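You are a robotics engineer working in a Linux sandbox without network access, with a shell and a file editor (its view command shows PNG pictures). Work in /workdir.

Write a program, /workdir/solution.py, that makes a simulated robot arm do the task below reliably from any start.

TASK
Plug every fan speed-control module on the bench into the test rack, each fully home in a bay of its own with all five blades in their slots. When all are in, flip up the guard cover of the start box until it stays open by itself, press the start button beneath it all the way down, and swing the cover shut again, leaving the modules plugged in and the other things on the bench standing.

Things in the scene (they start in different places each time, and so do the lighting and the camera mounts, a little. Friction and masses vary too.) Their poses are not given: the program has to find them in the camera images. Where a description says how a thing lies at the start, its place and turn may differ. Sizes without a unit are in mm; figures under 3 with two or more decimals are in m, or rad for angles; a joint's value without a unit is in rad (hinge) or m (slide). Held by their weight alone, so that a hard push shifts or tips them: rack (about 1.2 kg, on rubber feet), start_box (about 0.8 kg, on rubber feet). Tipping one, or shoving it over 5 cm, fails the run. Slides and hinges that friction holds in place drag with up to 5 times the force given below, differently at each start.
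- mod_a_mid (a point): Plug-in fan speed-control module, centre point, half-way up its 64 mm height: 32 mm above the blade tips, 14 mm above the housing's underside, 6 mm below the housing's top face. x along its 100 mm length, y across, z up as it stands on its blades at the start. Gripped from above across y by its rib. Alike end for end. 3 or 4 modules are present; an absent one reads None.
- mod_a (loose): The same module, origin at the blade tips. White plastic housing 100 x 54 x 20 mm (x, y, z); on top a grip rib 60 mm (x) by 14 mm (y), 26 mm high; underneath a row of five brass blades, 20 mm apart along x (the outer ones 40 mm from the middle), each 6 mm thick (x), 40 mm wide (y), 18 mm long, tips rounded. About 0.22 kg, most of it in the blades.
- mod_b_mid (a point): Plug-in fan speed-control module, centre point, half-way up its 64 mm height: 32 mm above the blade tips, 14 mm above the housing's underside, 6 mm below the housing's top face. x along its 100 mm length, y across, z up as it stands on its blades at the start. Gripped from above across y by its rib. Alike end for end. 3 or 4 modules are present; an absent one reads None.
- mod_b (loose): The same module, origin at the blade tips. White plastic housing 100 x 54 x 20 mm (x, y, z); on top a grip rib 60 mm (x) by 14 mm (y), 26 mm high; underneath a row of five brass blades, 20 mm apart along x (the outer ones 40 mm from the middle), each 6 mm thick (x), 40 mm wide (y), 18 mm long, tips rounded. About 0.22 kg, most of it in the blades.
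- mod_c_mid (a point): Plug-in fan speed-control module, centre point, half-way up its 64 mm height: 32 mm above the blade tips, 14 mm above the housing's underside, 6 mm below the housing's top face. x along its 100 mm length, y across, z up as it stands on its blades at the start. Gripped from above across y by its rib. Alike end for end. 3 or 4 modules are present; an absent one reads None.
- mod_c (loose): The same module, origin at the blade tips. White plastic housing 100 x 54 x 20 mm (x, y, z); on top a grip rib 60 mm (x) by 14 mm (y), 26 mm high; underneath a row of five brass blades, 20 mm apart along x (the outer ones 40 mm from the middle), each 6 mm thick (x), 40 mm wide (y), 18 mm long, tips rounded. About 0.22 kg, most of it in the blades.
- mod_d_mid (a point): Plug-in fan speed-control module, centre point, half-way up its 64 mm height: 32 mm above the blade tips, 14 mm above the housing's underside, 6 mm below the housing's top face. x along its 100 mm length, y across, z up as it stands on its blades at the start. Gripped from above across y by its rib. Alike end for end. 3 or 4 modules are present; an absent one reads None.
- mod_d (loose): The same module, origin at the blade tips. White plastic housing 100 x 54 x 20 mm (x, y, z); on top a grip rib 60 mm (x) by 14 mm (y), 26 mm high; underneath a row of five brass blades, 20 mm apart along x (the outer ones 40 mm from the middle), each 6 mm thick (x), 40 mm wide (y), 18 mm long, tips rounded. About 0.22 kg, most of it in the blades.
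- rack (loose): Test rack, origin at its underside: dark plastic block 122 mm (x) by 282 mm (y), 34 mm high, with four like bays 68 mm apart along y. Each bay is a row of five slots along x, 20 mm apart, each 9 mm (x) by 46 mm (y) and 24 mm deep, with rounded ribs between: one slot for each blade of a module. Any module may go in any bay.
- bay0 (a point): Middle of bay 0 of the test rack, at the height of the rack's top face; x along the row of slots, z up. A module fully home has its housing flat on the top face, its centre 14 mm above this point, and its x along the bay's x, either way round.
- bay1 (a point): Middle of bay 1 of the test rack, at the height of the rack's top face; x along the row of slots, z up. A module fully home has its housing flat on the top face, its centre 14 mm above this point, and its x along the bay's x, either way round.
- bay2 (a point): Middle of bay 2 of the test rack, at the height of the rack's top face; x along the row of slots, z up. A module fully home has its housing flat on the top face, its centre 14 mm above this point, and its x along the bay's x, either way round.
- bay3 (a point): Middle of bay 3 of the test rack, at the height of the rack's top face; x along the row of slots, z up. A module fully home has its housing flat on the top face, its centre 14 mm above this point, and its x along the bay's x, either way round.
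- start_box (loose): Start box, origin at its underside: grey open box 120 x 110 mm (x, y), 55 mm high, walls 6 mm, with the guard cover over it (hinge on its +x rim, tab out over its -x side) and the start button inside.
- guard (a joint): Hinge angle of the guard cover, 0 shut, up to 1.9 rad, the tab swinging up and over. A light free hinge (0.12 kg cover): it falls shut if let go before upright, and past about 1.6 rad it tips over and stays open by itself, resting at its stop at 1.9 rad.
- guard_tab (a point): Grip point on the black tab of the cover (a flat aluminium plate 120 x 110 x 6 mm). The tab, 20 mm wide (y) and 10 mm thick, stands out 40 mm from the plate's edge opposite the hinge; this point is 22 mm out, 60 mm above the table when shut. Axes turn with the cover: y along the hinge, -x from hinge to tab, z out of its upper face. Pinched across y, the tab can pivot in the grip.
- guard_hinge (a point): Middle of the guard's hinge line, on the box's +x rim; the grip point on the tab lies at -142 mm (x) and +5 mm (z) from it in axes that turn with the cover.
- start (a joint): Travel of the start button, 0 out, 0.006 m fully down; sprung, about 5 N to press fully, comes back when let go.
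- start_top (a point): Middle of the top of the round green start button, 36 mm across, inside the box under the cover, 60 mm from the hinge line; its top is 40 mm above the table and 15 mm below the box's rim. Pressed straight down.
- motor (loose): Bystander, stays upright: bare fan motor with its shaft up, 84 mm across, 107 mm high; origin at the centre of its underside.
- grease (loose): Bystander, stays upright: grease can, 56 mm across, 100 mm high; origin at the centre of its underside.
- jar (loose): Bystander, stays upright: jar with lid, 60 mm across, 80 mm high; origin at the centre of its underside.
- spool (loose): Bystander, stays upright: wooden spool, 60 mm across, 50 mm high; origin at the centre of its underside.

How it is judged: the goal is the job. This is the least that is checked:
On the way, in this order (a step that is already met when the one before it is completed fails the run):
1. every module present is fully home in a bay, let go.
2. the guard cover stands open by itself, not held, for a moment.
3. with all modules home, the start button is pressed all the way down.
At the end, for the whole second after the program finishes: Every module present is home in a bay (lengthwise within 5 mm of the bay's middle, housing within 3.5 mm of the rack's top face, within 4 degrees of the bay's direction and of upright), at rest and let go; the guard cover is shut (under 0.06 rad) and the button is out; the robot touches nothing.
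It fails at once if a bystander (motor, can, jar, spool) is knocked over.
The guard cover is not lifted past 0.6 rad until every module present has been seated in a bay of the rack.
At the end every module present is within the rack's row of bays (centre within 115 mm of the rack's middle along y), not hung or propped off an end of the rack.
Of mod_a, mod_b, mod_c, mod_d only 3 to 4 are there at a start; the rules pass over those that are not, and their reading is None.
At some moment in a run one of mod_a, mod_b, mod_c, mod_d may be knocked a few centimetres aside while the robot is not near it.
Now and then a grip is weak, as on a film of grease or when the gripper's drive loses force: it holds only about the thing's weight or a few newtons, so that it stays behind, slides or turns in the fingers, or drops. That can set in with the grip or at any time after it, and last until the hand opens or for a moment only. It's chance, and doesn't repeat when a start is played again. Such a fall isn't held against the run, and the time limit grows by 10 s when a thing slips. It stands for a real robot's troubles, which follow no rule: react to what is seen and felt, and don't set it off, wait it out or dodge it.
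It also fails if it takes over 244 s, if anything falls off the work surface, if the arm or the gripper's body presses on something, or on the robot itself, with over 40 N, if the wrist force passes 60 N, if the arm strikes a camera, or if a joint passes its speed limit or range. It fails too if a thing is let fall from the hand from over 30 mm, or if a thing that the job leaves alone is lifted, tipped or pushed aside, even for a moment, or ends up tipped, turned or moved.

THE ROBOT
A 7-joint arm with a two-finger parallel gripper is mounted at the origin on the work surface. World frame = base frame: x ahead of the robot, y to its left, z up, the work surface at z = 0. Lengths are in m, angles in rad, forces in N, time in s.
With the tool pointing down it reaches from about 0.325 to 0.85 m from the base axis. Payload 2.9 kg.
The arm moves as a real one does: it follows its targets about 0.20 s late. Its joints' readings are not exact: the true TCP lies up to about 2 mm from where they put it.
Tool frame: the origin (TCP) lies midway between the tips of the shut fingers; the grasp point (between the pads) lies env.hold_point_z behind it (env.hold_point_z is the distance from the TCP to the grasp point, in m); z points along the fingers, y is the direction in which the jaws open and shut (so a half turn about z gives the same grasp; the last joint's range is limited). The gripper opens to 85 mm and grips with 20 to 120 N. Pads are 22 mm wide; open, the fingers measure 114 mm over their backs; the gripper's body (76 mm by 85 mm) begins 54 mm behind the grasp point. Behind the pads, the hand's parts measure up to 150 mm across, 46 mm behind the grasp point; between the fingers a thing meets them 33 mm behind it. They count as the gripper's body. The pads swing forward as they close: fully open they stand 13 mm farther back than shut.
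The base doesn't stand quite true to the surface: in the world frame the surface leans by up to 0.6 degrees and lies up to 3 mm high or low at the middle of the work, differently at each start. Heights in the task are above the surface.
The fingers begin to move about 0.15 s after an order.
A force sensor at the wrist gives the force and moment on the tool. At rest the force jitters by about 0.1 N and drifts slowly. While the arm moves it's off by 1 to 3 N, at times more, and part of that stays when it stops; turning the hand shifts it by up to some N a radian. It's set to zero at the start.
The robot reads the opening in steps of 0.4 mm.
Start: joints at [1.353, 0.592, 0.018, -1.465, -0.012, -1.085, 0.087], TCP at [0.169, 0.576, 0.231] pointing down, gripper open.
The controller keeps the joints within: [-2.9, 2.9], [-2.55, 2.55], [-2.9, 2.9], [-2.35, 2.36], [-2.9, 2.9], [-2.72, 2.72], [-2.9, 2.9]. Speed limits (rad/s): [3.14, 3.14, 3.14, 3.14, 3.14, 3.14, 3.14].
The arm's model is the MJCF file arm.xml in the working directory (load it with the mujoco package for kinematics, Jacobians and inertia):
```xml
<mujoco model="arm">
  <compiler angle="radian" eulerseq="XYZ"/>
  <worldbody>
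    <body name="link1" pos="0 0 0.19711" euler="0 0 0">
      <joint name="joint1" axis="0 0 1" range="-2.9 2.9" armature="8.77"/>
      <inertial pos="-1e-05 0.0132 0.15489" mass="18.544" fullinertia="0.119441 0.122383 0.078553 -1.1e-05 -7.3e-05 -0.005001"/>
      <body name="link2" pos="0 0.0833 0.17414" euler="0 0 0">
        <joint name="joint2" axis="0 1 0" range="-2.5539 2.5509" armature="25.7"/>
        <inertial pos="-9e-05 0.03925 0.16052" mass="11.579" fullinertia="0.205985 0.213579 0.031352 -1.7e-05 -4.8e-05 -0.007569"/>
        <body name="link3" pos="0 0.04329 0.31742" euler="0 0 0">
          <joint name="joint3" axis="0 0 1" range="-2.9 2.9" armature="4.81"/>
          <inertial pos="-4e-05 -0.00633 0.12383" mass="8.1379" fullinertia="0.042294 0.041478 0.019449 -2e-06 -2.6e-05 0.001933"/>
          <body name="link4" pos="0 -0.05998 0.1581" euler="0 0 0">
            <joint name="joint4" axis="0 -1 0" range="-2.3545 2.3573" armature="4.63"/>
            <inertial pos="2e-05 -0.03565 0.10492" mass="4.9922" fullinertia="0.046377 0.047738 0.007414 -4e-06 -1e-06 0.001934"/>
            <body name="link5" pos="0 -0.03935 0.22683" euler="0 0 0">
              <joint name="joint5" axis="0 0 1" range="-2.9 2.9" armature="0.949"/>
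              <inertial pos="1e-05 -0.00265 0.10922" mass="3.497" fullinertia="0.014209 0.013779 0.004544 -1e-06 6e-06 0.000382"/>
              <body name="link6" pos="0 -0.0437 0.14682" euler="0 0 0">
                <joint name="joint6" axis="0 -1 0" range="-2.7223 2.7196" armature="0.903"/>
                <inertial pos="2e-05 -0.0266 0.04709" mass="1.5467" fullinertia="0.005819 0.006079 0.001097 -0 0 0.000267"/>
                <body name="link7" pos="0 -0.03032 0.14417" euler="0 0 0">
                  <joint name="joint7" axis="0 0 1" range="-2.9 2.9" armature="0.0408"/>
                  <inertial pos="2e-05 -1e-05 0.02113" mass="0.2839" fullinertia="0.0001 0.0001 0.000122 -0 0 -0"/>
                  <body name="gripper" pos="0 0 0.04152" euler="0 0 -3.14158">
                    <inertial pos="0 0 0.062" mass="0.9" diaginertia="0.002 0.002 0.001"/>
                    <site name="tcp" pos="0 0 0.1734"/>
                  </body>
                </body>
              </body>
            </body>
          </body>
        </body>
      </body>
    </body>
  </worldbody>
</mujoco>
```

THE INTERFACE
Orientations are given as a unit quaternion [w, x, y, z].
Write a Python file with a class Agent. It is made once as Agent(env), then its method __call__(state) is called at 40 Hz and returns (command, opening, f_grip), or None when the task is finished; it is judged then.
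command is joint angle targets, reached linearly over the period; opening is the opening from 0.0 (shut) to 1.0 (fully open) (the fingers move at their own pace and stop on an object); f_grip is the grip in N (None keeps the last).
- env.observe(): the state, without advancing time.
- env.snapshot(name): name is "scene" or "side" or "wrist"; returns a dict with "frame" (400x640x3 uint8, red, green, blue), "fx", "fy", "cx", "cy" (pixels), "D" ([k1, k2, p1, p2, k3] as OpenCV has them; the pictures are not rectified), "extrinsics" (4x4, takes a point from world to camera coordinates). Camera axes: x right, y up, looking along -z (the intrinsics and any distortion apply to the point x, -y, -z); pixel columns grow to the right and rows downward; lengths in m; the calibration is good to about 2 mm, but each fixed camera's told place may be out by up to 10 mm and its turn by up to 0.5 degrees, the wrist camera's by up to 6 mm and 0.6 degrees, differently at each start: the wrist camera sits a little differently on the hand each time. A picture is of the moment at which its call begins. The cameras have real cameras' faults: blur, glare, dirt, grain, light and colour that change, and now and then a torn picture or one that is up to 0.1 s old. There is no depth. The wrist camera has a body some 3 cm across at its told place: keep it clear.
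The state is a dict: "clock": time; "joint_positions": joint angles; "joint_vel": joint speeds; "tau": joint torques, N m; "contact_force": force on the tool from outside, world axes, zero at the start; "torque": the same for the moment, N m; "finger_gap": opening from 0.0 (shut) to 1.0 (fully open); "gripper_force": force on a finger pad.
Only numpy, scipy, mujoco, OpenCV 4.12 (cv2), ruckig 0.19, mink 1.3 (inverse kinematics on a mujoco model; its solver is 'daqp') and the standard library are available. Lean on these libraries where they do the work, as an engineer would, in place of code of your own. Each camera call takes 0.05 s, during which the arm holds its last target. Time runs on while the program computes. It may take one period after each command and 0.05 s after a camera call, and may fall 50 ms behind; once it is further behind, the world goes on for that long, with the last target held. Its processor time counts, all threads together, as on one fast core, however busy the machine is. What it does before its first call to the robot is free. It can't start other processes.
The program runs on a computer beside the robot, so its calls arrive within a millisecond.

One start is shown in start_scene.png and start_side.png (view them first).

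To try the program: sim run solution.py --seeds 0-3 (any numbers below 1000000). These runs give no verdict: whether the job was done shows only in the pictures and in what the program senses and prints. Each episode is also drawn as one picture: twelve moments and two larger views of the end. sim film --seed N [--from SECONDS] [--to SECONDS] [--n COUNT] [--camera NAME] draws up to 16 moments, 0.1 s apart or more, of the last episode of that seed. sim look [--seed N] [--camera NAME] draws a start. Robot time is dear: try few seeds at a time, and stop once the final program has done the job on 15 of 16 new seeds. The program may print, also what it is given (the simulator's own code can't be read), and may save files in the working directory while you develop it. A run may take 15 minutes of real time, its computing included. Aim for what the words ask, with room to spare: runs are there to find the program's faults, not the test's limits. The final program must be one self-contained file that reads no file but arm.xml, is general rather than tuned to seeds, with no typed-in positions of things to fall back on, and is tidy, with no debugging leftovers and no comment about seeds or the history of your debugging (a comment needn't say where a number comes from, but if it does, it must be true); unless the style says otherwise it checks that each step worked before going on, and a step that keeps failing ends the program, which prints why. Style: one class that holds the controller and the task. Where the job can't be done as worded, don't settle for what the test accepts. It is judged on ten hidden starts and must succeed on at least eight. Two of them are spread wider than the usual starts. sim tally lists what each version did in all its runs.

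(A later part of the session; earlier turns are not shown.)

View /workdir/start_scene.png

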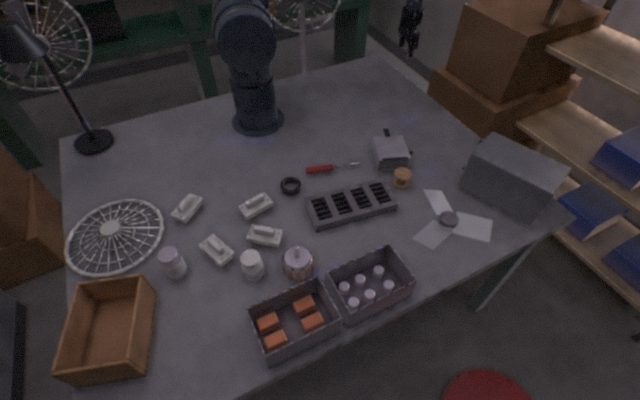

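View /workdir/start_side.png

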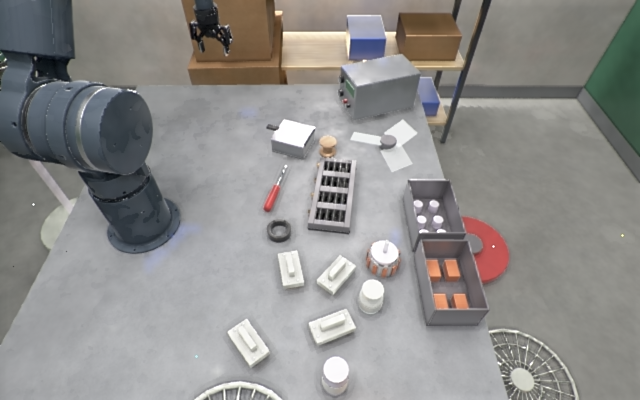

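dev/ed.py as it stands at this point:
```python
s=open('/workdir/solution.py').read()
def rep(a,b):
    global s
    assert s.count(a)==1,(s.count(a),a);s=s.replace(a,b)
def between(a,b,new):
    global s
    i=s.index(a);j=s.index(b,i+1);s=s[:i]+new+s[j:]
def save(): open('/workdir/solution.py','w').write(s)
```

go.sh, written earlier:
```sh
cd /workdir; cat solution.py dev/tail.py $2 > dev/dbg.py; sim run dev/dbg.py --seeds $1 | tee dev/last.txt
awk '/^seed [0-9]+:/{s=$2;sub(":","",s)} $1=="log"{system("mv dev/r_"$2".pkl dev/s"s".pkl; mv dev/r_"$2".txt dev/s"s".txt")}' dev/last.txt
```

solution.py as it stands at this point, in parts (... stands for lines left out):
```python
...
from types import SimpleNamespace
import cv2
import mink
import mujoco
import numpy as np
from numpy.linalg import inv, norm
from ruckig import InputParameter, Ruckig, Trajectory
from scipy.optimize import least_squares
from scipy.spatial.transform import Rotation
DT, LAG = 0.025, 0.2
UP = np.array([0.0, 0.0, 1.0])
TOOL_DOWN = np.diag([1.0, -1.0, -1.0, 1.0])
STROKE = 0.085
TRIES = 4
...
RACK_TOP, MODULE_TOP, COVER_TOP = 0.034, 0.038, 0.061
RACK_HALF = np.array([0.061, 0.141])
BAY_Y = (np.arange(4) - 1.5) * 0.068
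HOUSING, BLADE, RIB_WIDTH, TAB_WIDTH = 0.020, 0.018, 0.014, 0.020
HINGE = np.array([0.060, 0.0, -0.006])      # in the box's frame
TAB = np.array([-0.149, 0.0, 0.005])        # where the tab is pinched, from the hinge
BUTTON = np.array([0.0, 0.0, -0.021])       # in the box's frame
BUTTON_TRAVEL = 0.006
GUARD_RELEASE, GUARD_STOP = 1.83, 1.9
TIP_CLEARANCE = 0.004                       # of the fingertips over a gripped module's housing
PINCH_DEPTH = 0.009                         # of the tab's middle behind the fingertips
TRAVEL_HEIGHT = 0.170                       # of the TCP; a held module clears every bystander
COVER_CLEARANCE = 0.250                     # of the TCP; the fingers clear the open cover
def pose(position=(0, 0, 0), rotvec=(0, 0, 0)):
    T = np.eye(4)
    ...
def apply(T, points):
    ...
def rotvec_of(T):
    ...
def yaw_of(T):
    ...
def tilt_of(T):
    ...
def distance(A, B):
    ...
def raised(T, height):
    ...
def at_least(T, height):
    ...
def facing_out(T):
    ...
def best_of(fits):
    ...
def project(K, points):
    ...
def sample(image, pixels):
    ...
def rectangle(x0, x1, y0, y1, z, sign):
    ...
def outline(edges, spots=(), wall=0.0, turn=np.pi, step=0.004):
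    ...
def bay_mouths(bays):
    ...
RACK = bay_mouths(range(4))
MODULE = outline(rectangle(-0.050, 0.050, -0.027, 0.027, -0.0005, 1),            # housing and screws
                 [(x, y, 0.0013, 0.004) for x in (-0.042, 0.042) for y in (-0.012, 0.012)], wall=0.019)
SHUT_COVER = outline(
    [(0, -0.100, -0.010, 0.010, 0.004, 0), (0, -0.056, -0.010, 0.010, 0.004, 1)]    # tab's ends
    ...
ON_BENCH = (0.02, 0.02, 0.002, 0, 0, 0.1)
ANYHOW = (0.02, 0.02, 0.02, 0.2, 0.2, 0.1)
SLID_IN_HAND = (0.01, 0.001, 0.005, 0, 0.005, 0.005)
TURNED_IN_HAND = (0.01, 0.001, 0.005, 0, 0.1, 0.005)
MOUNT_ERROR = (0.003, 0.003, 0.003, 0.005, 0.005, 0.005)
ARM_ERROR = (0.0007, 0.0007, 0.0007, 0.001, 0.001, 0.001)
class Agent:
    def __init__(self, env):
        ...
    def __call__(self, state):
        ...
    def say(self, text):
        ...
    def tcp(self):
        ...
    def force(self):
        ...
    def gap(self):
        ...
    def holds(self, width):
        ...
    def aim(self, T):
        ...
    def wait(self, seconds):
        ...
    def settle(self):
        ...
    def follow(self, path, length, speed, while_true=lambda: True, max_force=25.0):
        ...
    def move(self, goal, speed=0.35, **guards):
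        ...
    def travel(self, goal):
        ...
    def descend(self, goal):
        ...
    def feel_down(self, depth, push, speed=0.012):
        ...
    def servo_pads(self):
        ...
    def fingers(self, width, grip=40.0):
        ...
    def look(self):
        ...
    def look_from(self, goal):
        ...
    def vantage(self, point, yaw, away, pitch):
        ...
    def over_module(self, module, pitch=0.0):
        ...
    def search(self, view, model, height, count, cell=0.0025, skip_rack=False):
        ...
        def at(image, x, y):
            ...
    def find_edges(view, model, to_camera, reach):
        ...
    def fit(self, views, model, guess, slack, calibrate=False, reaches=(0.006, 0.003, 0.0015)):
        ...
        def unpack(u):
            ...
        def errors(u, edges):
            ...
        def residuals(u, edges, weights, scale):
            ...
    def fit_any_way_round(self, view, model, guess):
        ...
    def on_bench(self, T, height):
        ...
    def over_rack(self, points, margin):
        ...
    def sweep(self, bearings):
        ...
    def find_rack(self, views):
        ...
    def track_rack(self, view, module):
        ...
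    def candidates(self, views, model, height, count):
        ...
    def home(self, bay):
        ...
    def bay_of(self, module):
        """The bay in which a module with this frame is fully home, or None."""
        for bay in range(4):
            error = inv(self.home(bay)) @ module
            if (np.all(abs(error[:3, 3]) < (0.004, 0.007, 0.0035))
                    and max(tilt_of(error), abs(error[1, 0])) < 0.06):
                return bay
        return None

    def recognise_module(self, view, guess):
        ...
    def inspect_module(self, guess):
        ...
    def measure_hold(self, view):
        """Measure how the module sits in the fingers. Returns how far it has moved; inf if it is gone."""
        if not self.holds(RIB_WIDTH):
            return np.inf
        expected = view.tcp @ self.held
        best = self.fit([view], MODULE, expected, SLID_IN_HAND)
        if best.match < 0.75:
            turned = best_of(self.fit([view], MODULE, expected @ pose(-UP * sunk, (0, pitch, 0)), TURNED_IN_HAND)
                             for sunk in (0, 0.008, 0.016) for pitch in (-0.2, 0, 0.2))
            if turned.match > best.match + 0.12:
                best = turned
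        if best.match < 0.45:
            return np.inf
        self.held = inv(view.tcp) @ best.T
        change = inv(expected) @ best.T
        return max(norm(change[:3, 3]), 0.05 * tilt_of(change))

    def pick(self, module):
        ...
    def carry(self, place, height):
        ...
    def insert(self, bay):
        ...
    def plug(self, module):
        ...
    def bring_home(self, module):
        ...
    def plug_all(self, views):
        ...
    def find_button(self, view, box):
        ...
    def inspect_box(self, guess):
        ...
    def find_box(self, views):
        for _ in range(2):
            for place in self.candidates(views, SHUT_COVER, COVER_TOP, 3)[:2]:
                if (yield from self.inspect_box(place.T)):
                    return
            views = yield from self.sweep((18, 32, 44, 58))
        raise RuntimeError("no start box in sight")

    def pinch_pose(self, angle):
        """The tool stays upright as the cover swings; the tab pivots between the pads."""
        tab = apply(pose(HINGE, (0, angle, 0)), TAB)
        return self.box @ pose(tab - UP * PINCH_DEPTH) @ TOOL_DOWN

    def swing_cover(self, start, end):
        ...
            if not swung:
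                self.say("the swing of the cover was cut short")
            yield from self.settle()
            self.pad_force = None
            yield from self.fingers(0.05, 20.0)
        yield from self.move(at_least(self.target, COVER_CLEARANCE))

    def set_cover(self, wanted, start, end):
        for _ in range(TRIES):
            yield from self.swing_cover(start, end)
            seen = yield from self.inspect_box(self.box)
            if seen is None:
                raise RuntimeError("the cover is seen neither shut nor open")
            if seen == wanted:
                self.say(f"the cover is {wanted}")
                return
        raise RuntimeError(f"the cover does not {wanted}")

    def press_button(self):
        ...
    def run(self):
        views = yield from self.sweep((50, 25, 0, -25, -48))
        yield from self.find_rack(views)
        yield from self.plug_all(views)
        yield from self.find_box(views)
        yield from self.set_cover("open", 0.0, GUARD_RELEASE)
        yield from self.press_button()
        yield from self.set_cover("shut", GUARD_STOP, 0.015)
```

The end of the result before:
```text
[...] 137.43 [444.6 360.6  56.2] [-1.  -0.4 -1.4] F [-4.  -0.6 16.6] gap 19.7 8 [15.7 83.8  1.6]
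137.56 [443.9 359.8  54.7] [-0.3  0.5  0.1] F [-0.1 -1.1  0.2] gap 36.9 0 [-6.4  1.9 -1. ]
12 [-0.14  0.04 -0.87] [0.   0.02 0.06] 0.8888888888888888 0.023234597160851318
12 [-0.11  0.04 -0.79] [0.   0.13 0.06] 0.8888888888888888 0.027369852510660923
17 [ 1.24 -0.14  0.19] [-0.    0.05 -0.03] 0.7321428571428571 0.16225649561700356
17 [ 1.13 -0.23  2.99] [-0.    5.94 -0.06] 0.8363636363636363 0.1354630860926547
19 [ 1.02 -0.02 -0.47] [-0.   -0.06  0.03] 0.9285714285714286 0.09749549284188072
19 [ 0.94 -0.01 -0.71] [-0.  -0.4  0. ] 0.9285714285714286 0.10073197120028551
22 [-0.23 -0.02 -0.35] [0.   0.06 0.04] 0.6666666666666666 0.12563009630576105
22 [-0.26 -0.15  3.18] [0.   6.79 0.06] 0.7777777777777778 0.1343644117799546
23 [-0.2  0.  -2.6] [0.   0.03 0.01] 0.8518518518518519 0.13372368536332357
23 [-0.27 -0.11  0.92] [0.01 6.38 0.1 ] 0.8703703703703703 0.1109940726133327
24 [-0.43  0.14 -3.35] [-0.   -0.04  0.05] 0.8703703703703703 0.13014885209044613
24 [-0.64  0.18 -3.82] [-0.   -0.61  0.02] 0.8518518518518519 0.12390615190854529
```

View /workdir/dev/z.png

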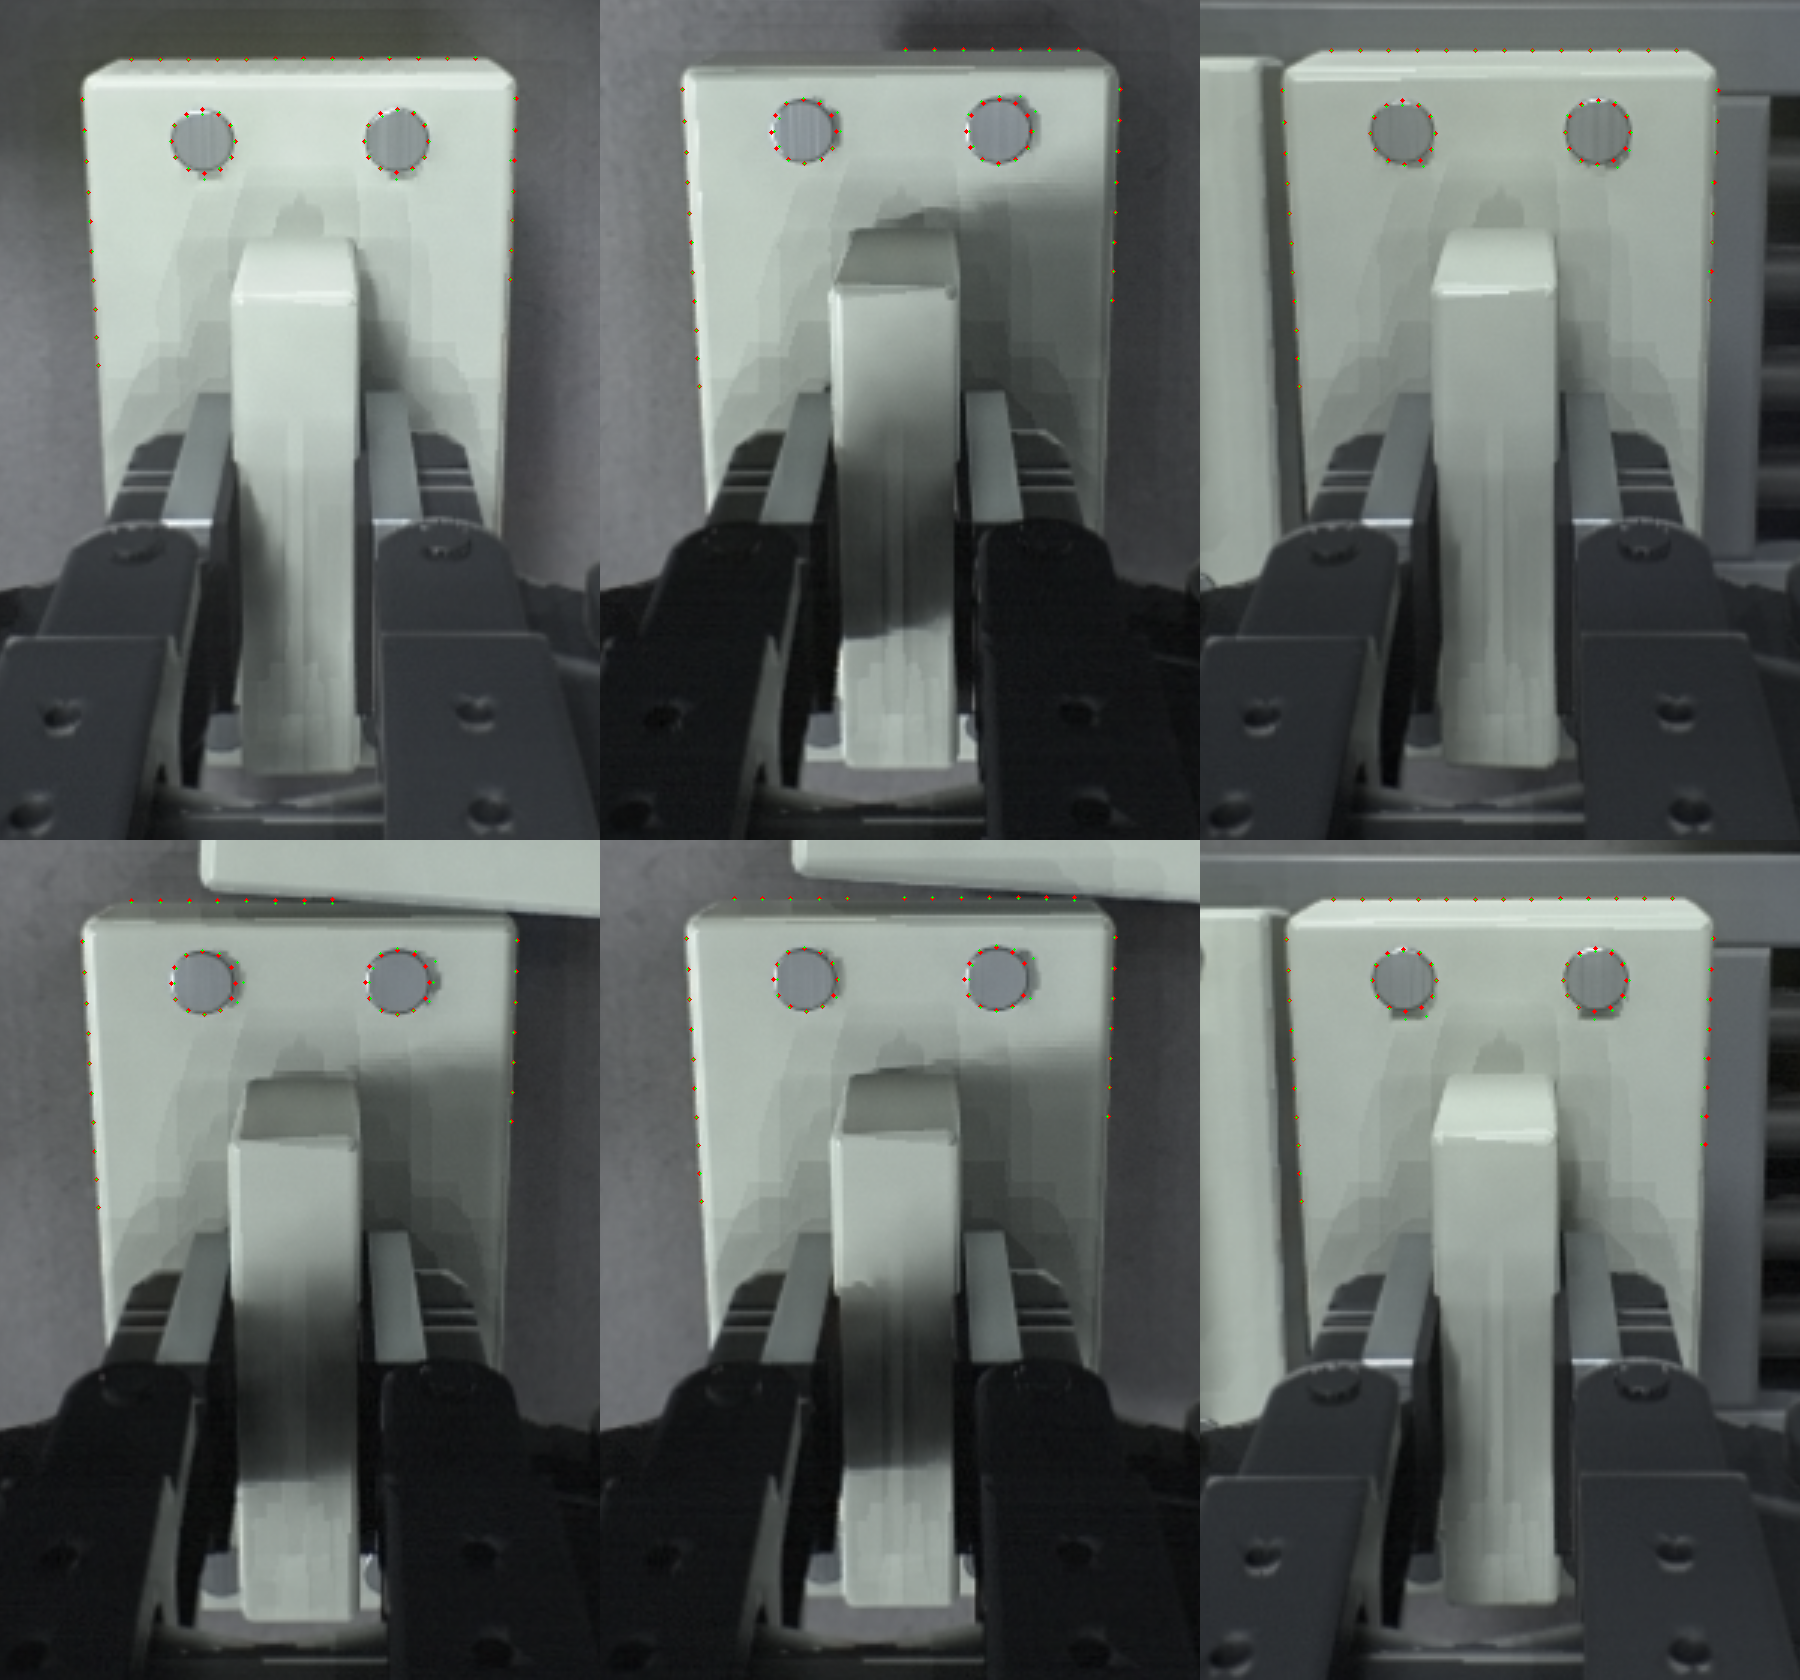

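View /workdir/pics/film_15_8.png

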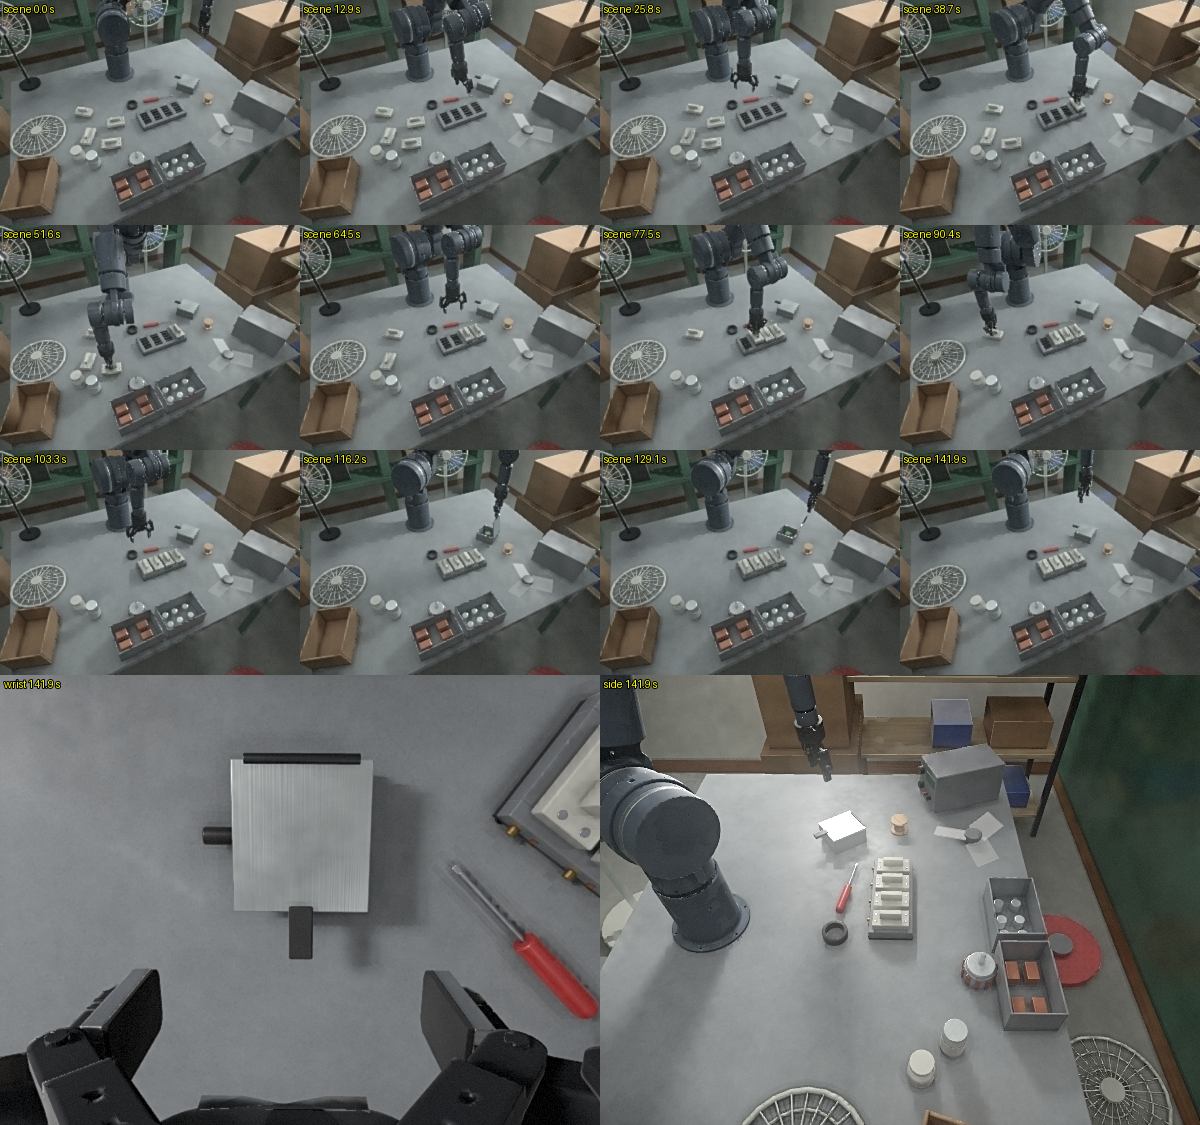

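```bash
cd /workdir/dev; python - <<'E'
from ed import *
rep('best.match + 0.12','best.match + 0.2')
rep('''            if (np.all(abs(error[:3, 3]) < (0.004, 0.007, 0.0035))
                    and max(tilt_of(error), abs(error[1, 0])) < 0.06):''','''            if (np.all(abs(error[:2, 3]) < (0.004, 0.007)) and -0.007 < error[2, 3] < 0.003
                    and max(tilt_of(error), abs(error[1, 0])) < 0.065):''')
between('    def pinch_pose','    def set_cover','''    def pinch_pose(self, angle, outward=0.0):
        """The tool stays upright as the cover swings; the tab pivots between the pads."""
        tab = apply(pose(HINGE, (0, angle, 0)), TAB - (outward, 0, 0))
        return self.box @ pose(tab - UP * PINCH_DEPTH) @ TOOL_DOWN

    def follow_arc(self, start, end):
        """Take the pinched tab round the hinge, giving way to any pull or push along the cover."""
        rest, outward = self.force(), 0.0

        def arc(u):
            nonlocal outward
            angle = start + u * (end - start)
            push = (self.force() - rest) @ self.box[:3, :3] @ (-np.cos(angle), 0, np.sin(angle))
            give = np.clip(0.001 * (push - np.clip(push, -1.5, 3.0)), -0.004, 0.004)
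            outward = np.clip(outward + give * DT, -0.008, 0.003)
            return self.pinch_pose(angle, outward)

        return (yield from self.follow(arc, norm(TAB) * abs(end - start), 0.045,
                                       while_true=lambda: self.holds(TAB_WIDTH)))

    def swing_cover(self, start, end):
        """Pinch the tab, swing the cover from one angle to the other, let go and rise clear.

        The pinch is kept light: the friction of the tab pivoting in a full grip drags the box along.
        A run-up with open fingers gets the joints, which stick as they reverse, going the right way.
        """
        run_up = self.pinch_pose(start - 0.08 * np.sign(end - start))
        self.opening = 0.05 / STROKE
        yield from self.travel(at_least(run_up, COVER_CLEARANCE))
        if (yield from self.descend(run_up)):
            yield from self.move(self.pinch_pose(start), 0.03)
            yield from self.wait(0.3)
            yield from self.settle()
            yield from self.fingers(TAB_WIDTH - 0.0004, 20.0)
            self.pad_force = 6.0
            yield from self.wait(0.5)
            if not (yield from self.follow_arc(start, end)):
                self.say("the swing of the cover was cut short")
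            yield from self.settle()
            self.pad_force = None
            yield from self.fingers(0.05, 20.0)
        yield from self.move(at_least(self.target, COVER_CLEARANCE))

''')
rep('GUARD_STOP, 0.015','GUARD_STOP, 0.025')
save()
E
cat > x2.py <<'E'
class Agent(Agent):
    n=0;trig=None;until=-1;na=0
    def carry(s,place,h):
        s.n+=1;r=np.random.default_rng(int(s.rack[0,3]*1e6)+s.n);e=r.uniform(-.03,.04);d=r.uniform(.005,.05)
        s.trig={1:lambda:distance(s.tcp(),place)<d,3:lambda:s.over_rack(s.tcp()[:3,3],e+.05) and s.tcp()[2,3]>.16,5:lambda:s.tcp()[2,3]>.165}.get(s.n)
        return (yield from super().carry(place,h))
    def __call__(s,st):
        r=super().__call__(st)
        if s.trig and s.trig(): s.trig=None;s.until=st['clock']+.3;s.say('INJECT drop')
        if r is not None and st['clock']<s.until: return r[0],.2,r[2]
        return r
E
cd ..; time bash dev/go.sh 9-12 dev/x2.py; for s in 9 10 11 12; do echo == $s; grep -v ' hold [0-2]\.' dev/s$s.txt; done
```

```text
seed 9: ran (165.56 s, 8.13 s of it while the program computed)
  peaks (forces smoothed over 0.04 s; joint_speed as a share of its limit): {'wrist_N': 24.44, 'joint_speed': 0.71}
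  printed:
    [ 33.9 s] the grip did not hold the module
    [ 44.8 s] INJECT drop
    [ 45.3 s] the module slipped out of the fingers
    [ 48.1 s] module home in bay 3
    [ 69.2 s] module home in bay 2
    [ 80.3 s] INJECT drop
    [ 80.9 s] the module slipped out of the fingers
    [ 94.0 s] the grip did not hold the module
    [113.0 s] module home in bay 0
    [142.1 s] the cover is open
    [149.2 s] start button pressed
    [163.9 s] the cover is shut
    log 547552
seed 10: ran (114.1 s, 5.53 s of it while the program computed)
  peaks (forces smoothed over 0.04 s; joint_speed as a share of its limit): {'wrist_N': 19.91, 'joint_speed': 0.73}
  printed:
    [ 35.0 s] INJECT drop
    [ 35.6 s] the module slipped out of the fingers
    [ 38.2 s] module home in bay 3
    [ 57.5 s] module home in bay 2
    [ 69.9 s] INJECT drop
    [ 70.4 s] the module slipped out of the fingers
    [ 84.2 s] the grip did not hold the module
    [102.9 s] module home in bay 1
    [111.4 s] giving up: a module is missing, or no longer stands on its blades
    log 546919
seed 11: ran (124.85 s, 7.77 s of it while the program computed)
  peaks (forces smoothed over 0.04 s; joint_speed as a share of its limit): {'wrist_N': 21.9, 'joint_speed': 0.72}
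  printed:
    [ 36.8 s] INJECT drop
    [ 37.3 s] the module slipped out of the fingers
    [ 39.9 s] module home in bay 3
    [ 58.8 s] module home in bay 2
    [ 69.2 s] INJECT drop
    [ 69.8 s] the module slipped out of the fingers
    [ 72.0 s] module home in bay 1
    [101.6 s] the cover is open
    [108.7 s] start button pressed
    [123.2 s] the cover is shut
    log 520515
seed 12: ran (105.59 s, 6.37 s of it while the program computed)
  peaks (forces smoothed over 0.04 s; joint_speed as a share of its limit): {'wrist_N': 16.33, 'joint_speed': 0.66}
  printed:
    [ 36.9 s] INJECT drop
    [ 37.5 s] the module slipped out of the fingers
    [ 57.4 s] module home in bay 0
    [ 68.0 s] INJECT drop
    [ 68.5 s] the module slipped out of the fingers
    [ 93.5 s] module home in bay 3
    [103.0 s] giving up: a module is missing, or no longer stands on its blades
    log 538413
seed 9 drawn, picture: /workdir/pics/film_19_9.png
seed 10 drawn, picture: /workdir/pics/film_19_10.png
seed 11 drawn, picture: /workdir/pics/film_19_11.png
seed 12 drawn, picture: /workdir/pics/film_19_12.png
4 run
== 9
[ 22.7] v10 mount [-1.9 -0.5  2.4] [-0.3 -0.  -0. ] 0.99 rack [661.7 161.5  30.1] [ 0.1  0.2 -0.9]
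[ 22.7] v10 cand 1.70[ 518.1 -107. ] 1.69[ 654.2 -296.3] 1.61[ 387.8 -193. ]
[ 26.7] v11 module [ 516.4 -106.3   34.7] [ 0.2  0.2 20.5] d [-1.3  1.3  1.1] [-0.   0.  -0.2] m1.00
[ 32.1] v13 hold 3.2 m0.73 [-1.8  0.4 -7.3] [0.  0.1 0. ] gap 12.7 gf 68
[ 33.4] v13 feel False moved [  1.5  -0.2 -11.6] Fmax [0.9 0.6 0.3]
[ 33.9] v13 ** the grip did not hold the module
[ 36.2] v14 module [ 517.9 -107.4   34.8] [ 0.2  0.2 20.6] d [ 0.9 -1.6  0.1] [0. 0. 0.] m0.89
[ 44.8] v16 ** INJECT drop
[ 45.3] v16 ** the module slipped out of the fingers
[ 48.1] v17 module [664.5 262.2  48.7] [ 1.  -0.3 -0.6] d [-1.6 -2.9 14.6] [ 0.9 -0.5  0.4] m0.92
[ 48.1] v17 ** module home in bay 3
[ 53.0] v19 module [ 345.4 -157.6   35.6] [ 0.2  0.2 25. ] d [-8.4 54.5  1. ] [  0.    0.  -16.4] m0.90
[ 66.4] v22 feel True moved [  0.1   0.1 -24.8] Fmax [ 5.3  2.  18.1]
[ 69.2] v23 module [663.  194.   48.2] [ 0.2  0.6 -0.7] d [ 0.4 -0.6 -1.9] [0.2 0.4 0.3] m0.94
[ 69.2] v23 ** module home in bay 2
[ 72.3] v24 module [ 651.9 -296.    33.5] [ 0.2  0.1 37.1] d [-1.6  1.6  0.8] [-0.   0.  -0.1] m0.91
[ 80.3] v26 ** INJECT drop
[ 80.9] v26 ** the module slipped out of the fingers
[ 86.7] v29 module [659.4 103.3  67.6] [ 0.6 -0.1 13.2] d [ -3.3 -20.1  33.6] [ 0.5 -0.4 13.5] m0.93
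[ 92.3] v31 hold 11.1 m0.91 [ -1.4  -0.2 -16.6] [-0.   0.2 -0. ] gap 13.4 gf 13
[ 93.5] v31 feel False moved [  0.9  -0.3 -11.9] Fmax [1.1 0.9 3.1]
[ 94.0] v31 ** the grip did not hold the module
[ 98.3] v33 module [661.  105.   67.3] [-3.1  0.8 13.2] d [ 2.   1.3 -0.3] [-3.7  1.   0.1] m0.92
[110.2] v36 feel True moved [  0.1   0.1 -24.3] Fmax [ 5.1  2.3 18.5]
[113.0] v37 module [660.6  58.2  49. ] [ 1.1  0.6 -0.8] d [ 0.4 -1.3 -1. ] [1.1 0.4 0. ] m0.95
[113.0] v37 ** module home in bay 0
[121.6] v41 cand 
[121.6] v41 cand 1.42[394.7 281.4]
[126.9] v42 box shut [394.  280.2  58.5] [ 0.   0.2 -8.1] d [-0.5 -1.3 -0.9] [ 0.   0.  -0.1] m1.00
[140.3] v42 swing F [-5.1 -1.9 -4.6] [ 1.7  2.3 11.2]
[142.1] v43 box open [393.4 280.3  58.5] [ 0.   0.2 -8.1] d [-0.7  0.   0. ] [ 0.  0. -0.] m0.62
[142.1] v43 ** the cover is open
[147.5] v43 feel True moved [  0.1   0.  -14.1] Fmax [ 3.6  0.9 21.4]
[149.2] v43 ** start button pressed
[162.7] v43 swing F [-4.3 -2.2 -5.8] [ 2.6  3.4 22.4]
[163.9] v44 box shut [391.  280.9  58.3] [ 0.   0.2 -8. ] d [-2.4  0.2 -0.2] [0.  0.  0.1] m0.99
[163.9] v44 ** the cover is shut
== 10
[ 22.9] v10 mount [ 3.4 -2.9 -2.1] [-0.   0.3  0.2] 0.99 rack [534.7  92.   33.2] [  0.4   0.3 -11.4]
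[ 22.9] v10 cand 1.79[ 577.1 -402.4] 1.77[ 426.4 -388.2] 1.72[ 662.6 -191.1] 1.63[ 366.1 -273.9]
[ 26.8] v11 module [ 659.7 -190.8   33.7] [0.4 0.2 2.4] d [-2.9  0.5  0.9] [-0.   0.   0.1] m0.96
[ 35.0] v13 ** INJECT drop
[ 35.6] v13 ** the module slipped out of the fingers
[ 38.2] v14 module [557.2 192.3  51.9] [  0.7   1.1 -12.3] d [ 0.3 -1.1 14.1] [ 0.4  0.8 -0.8] m0.98
[ 38.2] v14 ** module home in bay 3
[ 41.4] v15 module [ 365.9 -272.1   35.2] [ -0.    0.5 -66.8] d [-1.7  0.5  0.7] [0.  0.  0.2] m0.97
[ 54.7] v18 feel True moved [  0.3  -0.1 -24.5] Fmax [ 3.6  0.8 20.1]
[ 57.5] v19 module [542.4 125.   51.7] [  2.4   0.1 -11.3] d [ 0.4 -0.2 -1.7] [ 2.  -0.2  0.2] m0.99
[ 57.5] v19 ** module home in bay 2
[ 62.0] v21 module [ 468.  -395.8   34. ] [  -0.4    0.3 -117. ] d [-13.6  40.1   0.8] [0. 0. 2.] m0.94
[ 69.9] v23 ** INJECT drop
[ 70.4] v23 ** the module slipped out of the fingers
[ 74.5] v25 module None m0.48
[ 77.4] v26 module [ 574.6 -401.2   33.9] [0.4 0.2 3.3] d [-2.4  1.3  1.9] [ 0.   0.  -0.2] m0.97
[ 82.7] v28 hold 6.3 m0.96 [ -0.6   0.  -10.9] [0.  0.  0.1] gap 12.3 gf 74
[ 83.8] v28 feel True moved [ 0.9 -1.2 -5.1] Fmax [ 2.7  4.4 34.9]
[ 84.2] v28 ** the grip did not hold the module
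[ 86.7] v29 module [ 575.6 -402.6   33.5] [0.4 0.2 3.4] d [ 0.9 -1.4 -0.4] [0.  0.  0.1] m0.98
[100.0] v32 feel True moved [  0.1   0.2 -23.5] Fmax [ 4.2  2.2 21.1]
[102.9] v33 module [527.7  58.9  52.2] [  1.4   0.1 -11.4] d [-0.8  0.3 -0.7] [ 1.1 -0.2  0.2] m0.98
[102.9] v33 ** module home in bay 1
[111.4] v37 cand 
[111.4] v37 ** giving up: a module is missing, or no longer stands on its blades
== 11
[ 23.1] v10 mount [-0.8 -3.5 -2.6] [ 0.1 -0.4 -0.1] 0.98 rack [661.   62.7  29.9] [ 0.1 -0.3 -6.5]
[ 23.1] v10 cand 1.73[ 568.7 -207.5] 1.71[ 514.1 -326.7] 1.67[ 404.5 -149.1]
[ 28.6] v12 module [ 612.1 -196.9   32.6] [-0.2 -0.2 43.1] d [ 39.7 -20.5   0.4] [0.  0.  2.1] m0.91
[ 36.8] v14 ** INJECT drop
[ 37.3] v14 ** the module slipped out of the fingers
[ 39.9] v15 module [669.6 164.7  47.8] [ 0.9  0.5 -5.1] d [-5.9  0.2 13.8] [0.9 0.7 1.5] m0.94
[ 39.9] v15 ** module home in bay 3
[ 42.6] v16 module [ 404.6 -147.4   32.9] [  0.2  -0.1 -60.3] d [-1.4  1.   0.8] [0.  0.  0.1] m0.90
[ 55.8] v19 feel True moved [  0.7  -0.3 -26.8] Fmax [ 2.3  1.2 17.6]
[ 58.8] v20 module [662.8  96.3  48.7] [ 1.4 -0.1 -5.6] d [-0.1 -0.7 -1.2] [1.4 0.2 0.3] m0.96
[ 58.8] v20 ** module home in bay 2
[ 61.5] v21 module [ 513.2 -325.5   33.4] [ 0.1 -0.3 -7.5] d [-1.1  1.   0.9] [ 0.   0.  -0.3] m0.95
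[ 69.2] v23 ** INJECT drop
[ 69.8] v23 ** the module slipped out of the fingers
[ 72.0] v24 module [655.4  31.3  49.1] [ 1.1 -0.9 -6.1] d [-0.2  5.2 15.2] [ 1.  -0.7 -0.1] m0.97
[ 72.0] v24 ** module home in bay 1
[ 80.5] v28 cand 
[ 80.5] v28 cand 1.76[497.9 342.4]
[ 86.4] v29 box shut [496.8 343.5  55. ] [ 0.  -0.3 -0.4] d [-1.1  1.  -0.5] [ 0.   0.  -0.2] m0.97
[ 99.8] v29 swing F [-5.8 -3.3 -4.3] [1.9 2.6 9.6]
[101.6] v30 box open [495.  344.7  55. ] [ 0.  -0.3 -0.4] d [-1.8  1.2  0. ] [-0.  0.  0.] m0.69
[101.6] v30 ** the cover is open
[107.0] v30 feel True moved [  0.5  -0.4 -14. ] Fmax [ 4.6  1.5 19.1]
[108.7] v30 ** start button pressed
[122.2] v30 swing F [-3.  -2.3 -5.3] [ 3.8  2.8 21. ]
[123.2] v31 box shut [491.9 346.2  54.9] [ 0.  -0.3 -0.2] d [-3.1  1.5 -0.1] [0.  0.  0.2] m0.98
[123.2] v31 ** the cover is shut
== 12
[ 23.4] v10 mount [0.6 0.8 3.9] [-0.   0.3  0. ] 0.97 rack [650.1 164.9  34.1] [  0.1  -0.4 -11.2]
[ 23.4] v10 cand 1.72[ 537.2 -242.2] 1.71[ 342.2 -346.9] 1.71[525.9 -67.9]
[ 29.1] v12 module [588.1 -63.9  37.3] [-0.3 -0.3 48.7] d [ 46.7 -41.3   0.2] [0.  0.  3.5] m0.93
[ 36.9] v14 ** INJECT drop
[ 37.5] v14 ** the module slipped out of the fingers
[ 41.8] v16 module [668.2 259.3  61.2] [ 22.8  -0.2 -11.2] d [-0.6 -9.8 23. ] [22.7  0.2 -0.3] m0.91
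[ 54.7] v19 feel True moved [  0.2  -0.2 -26.7] Fmax [ 3.9  1.4 15.4]
[ 57.4] v20 module [630.6  64.2  53.3] [  1.1  -1.  -11.1] d [ 0.6 -0.8 -0.6] [ 1.  -0.6  0.1] m0.94
[ 57.4] v20 ** module home in bay 0
[ 60.2] v21 module [ 536.8 -242.1   37.2] [  0.3  -0.3 -37.4] d [-0.4 -0.2  0.7] [-0.   0.  -0.1] m0.94
[ 68.0] v23 ** INJECT drop
[ 68.5] v23 ** the module slipped out of the fingers
[ 73.1] v25 module None m0.48
[ 76.4] v26 module [ 342.1 -346.9   36.7] [  0.4   0.  -96.7] d [-0.  -0.1  1. ] [ 0.   0.  -0.1] m0.94
[ 90.5] v29 feel True moved [  0.1   0.4 -25.1] Fmax [ 4.   0.6 16.5]
[ 93.5] v30 module [670.  266.1  51.9] [  0.6  -0.6 -11. ] d [ 0.1  1.4 -2.4] [ 0.5 -0.2  0.2] m0.88
[ 93.5] v30 ** module home in bay 3
[103.0] v34 cand 
[103.0] v34 ** giving up: a module is missing, or no longer stands on its blades

real	7m45.583s
user	0m0.079s
sys	0m0.042s
```

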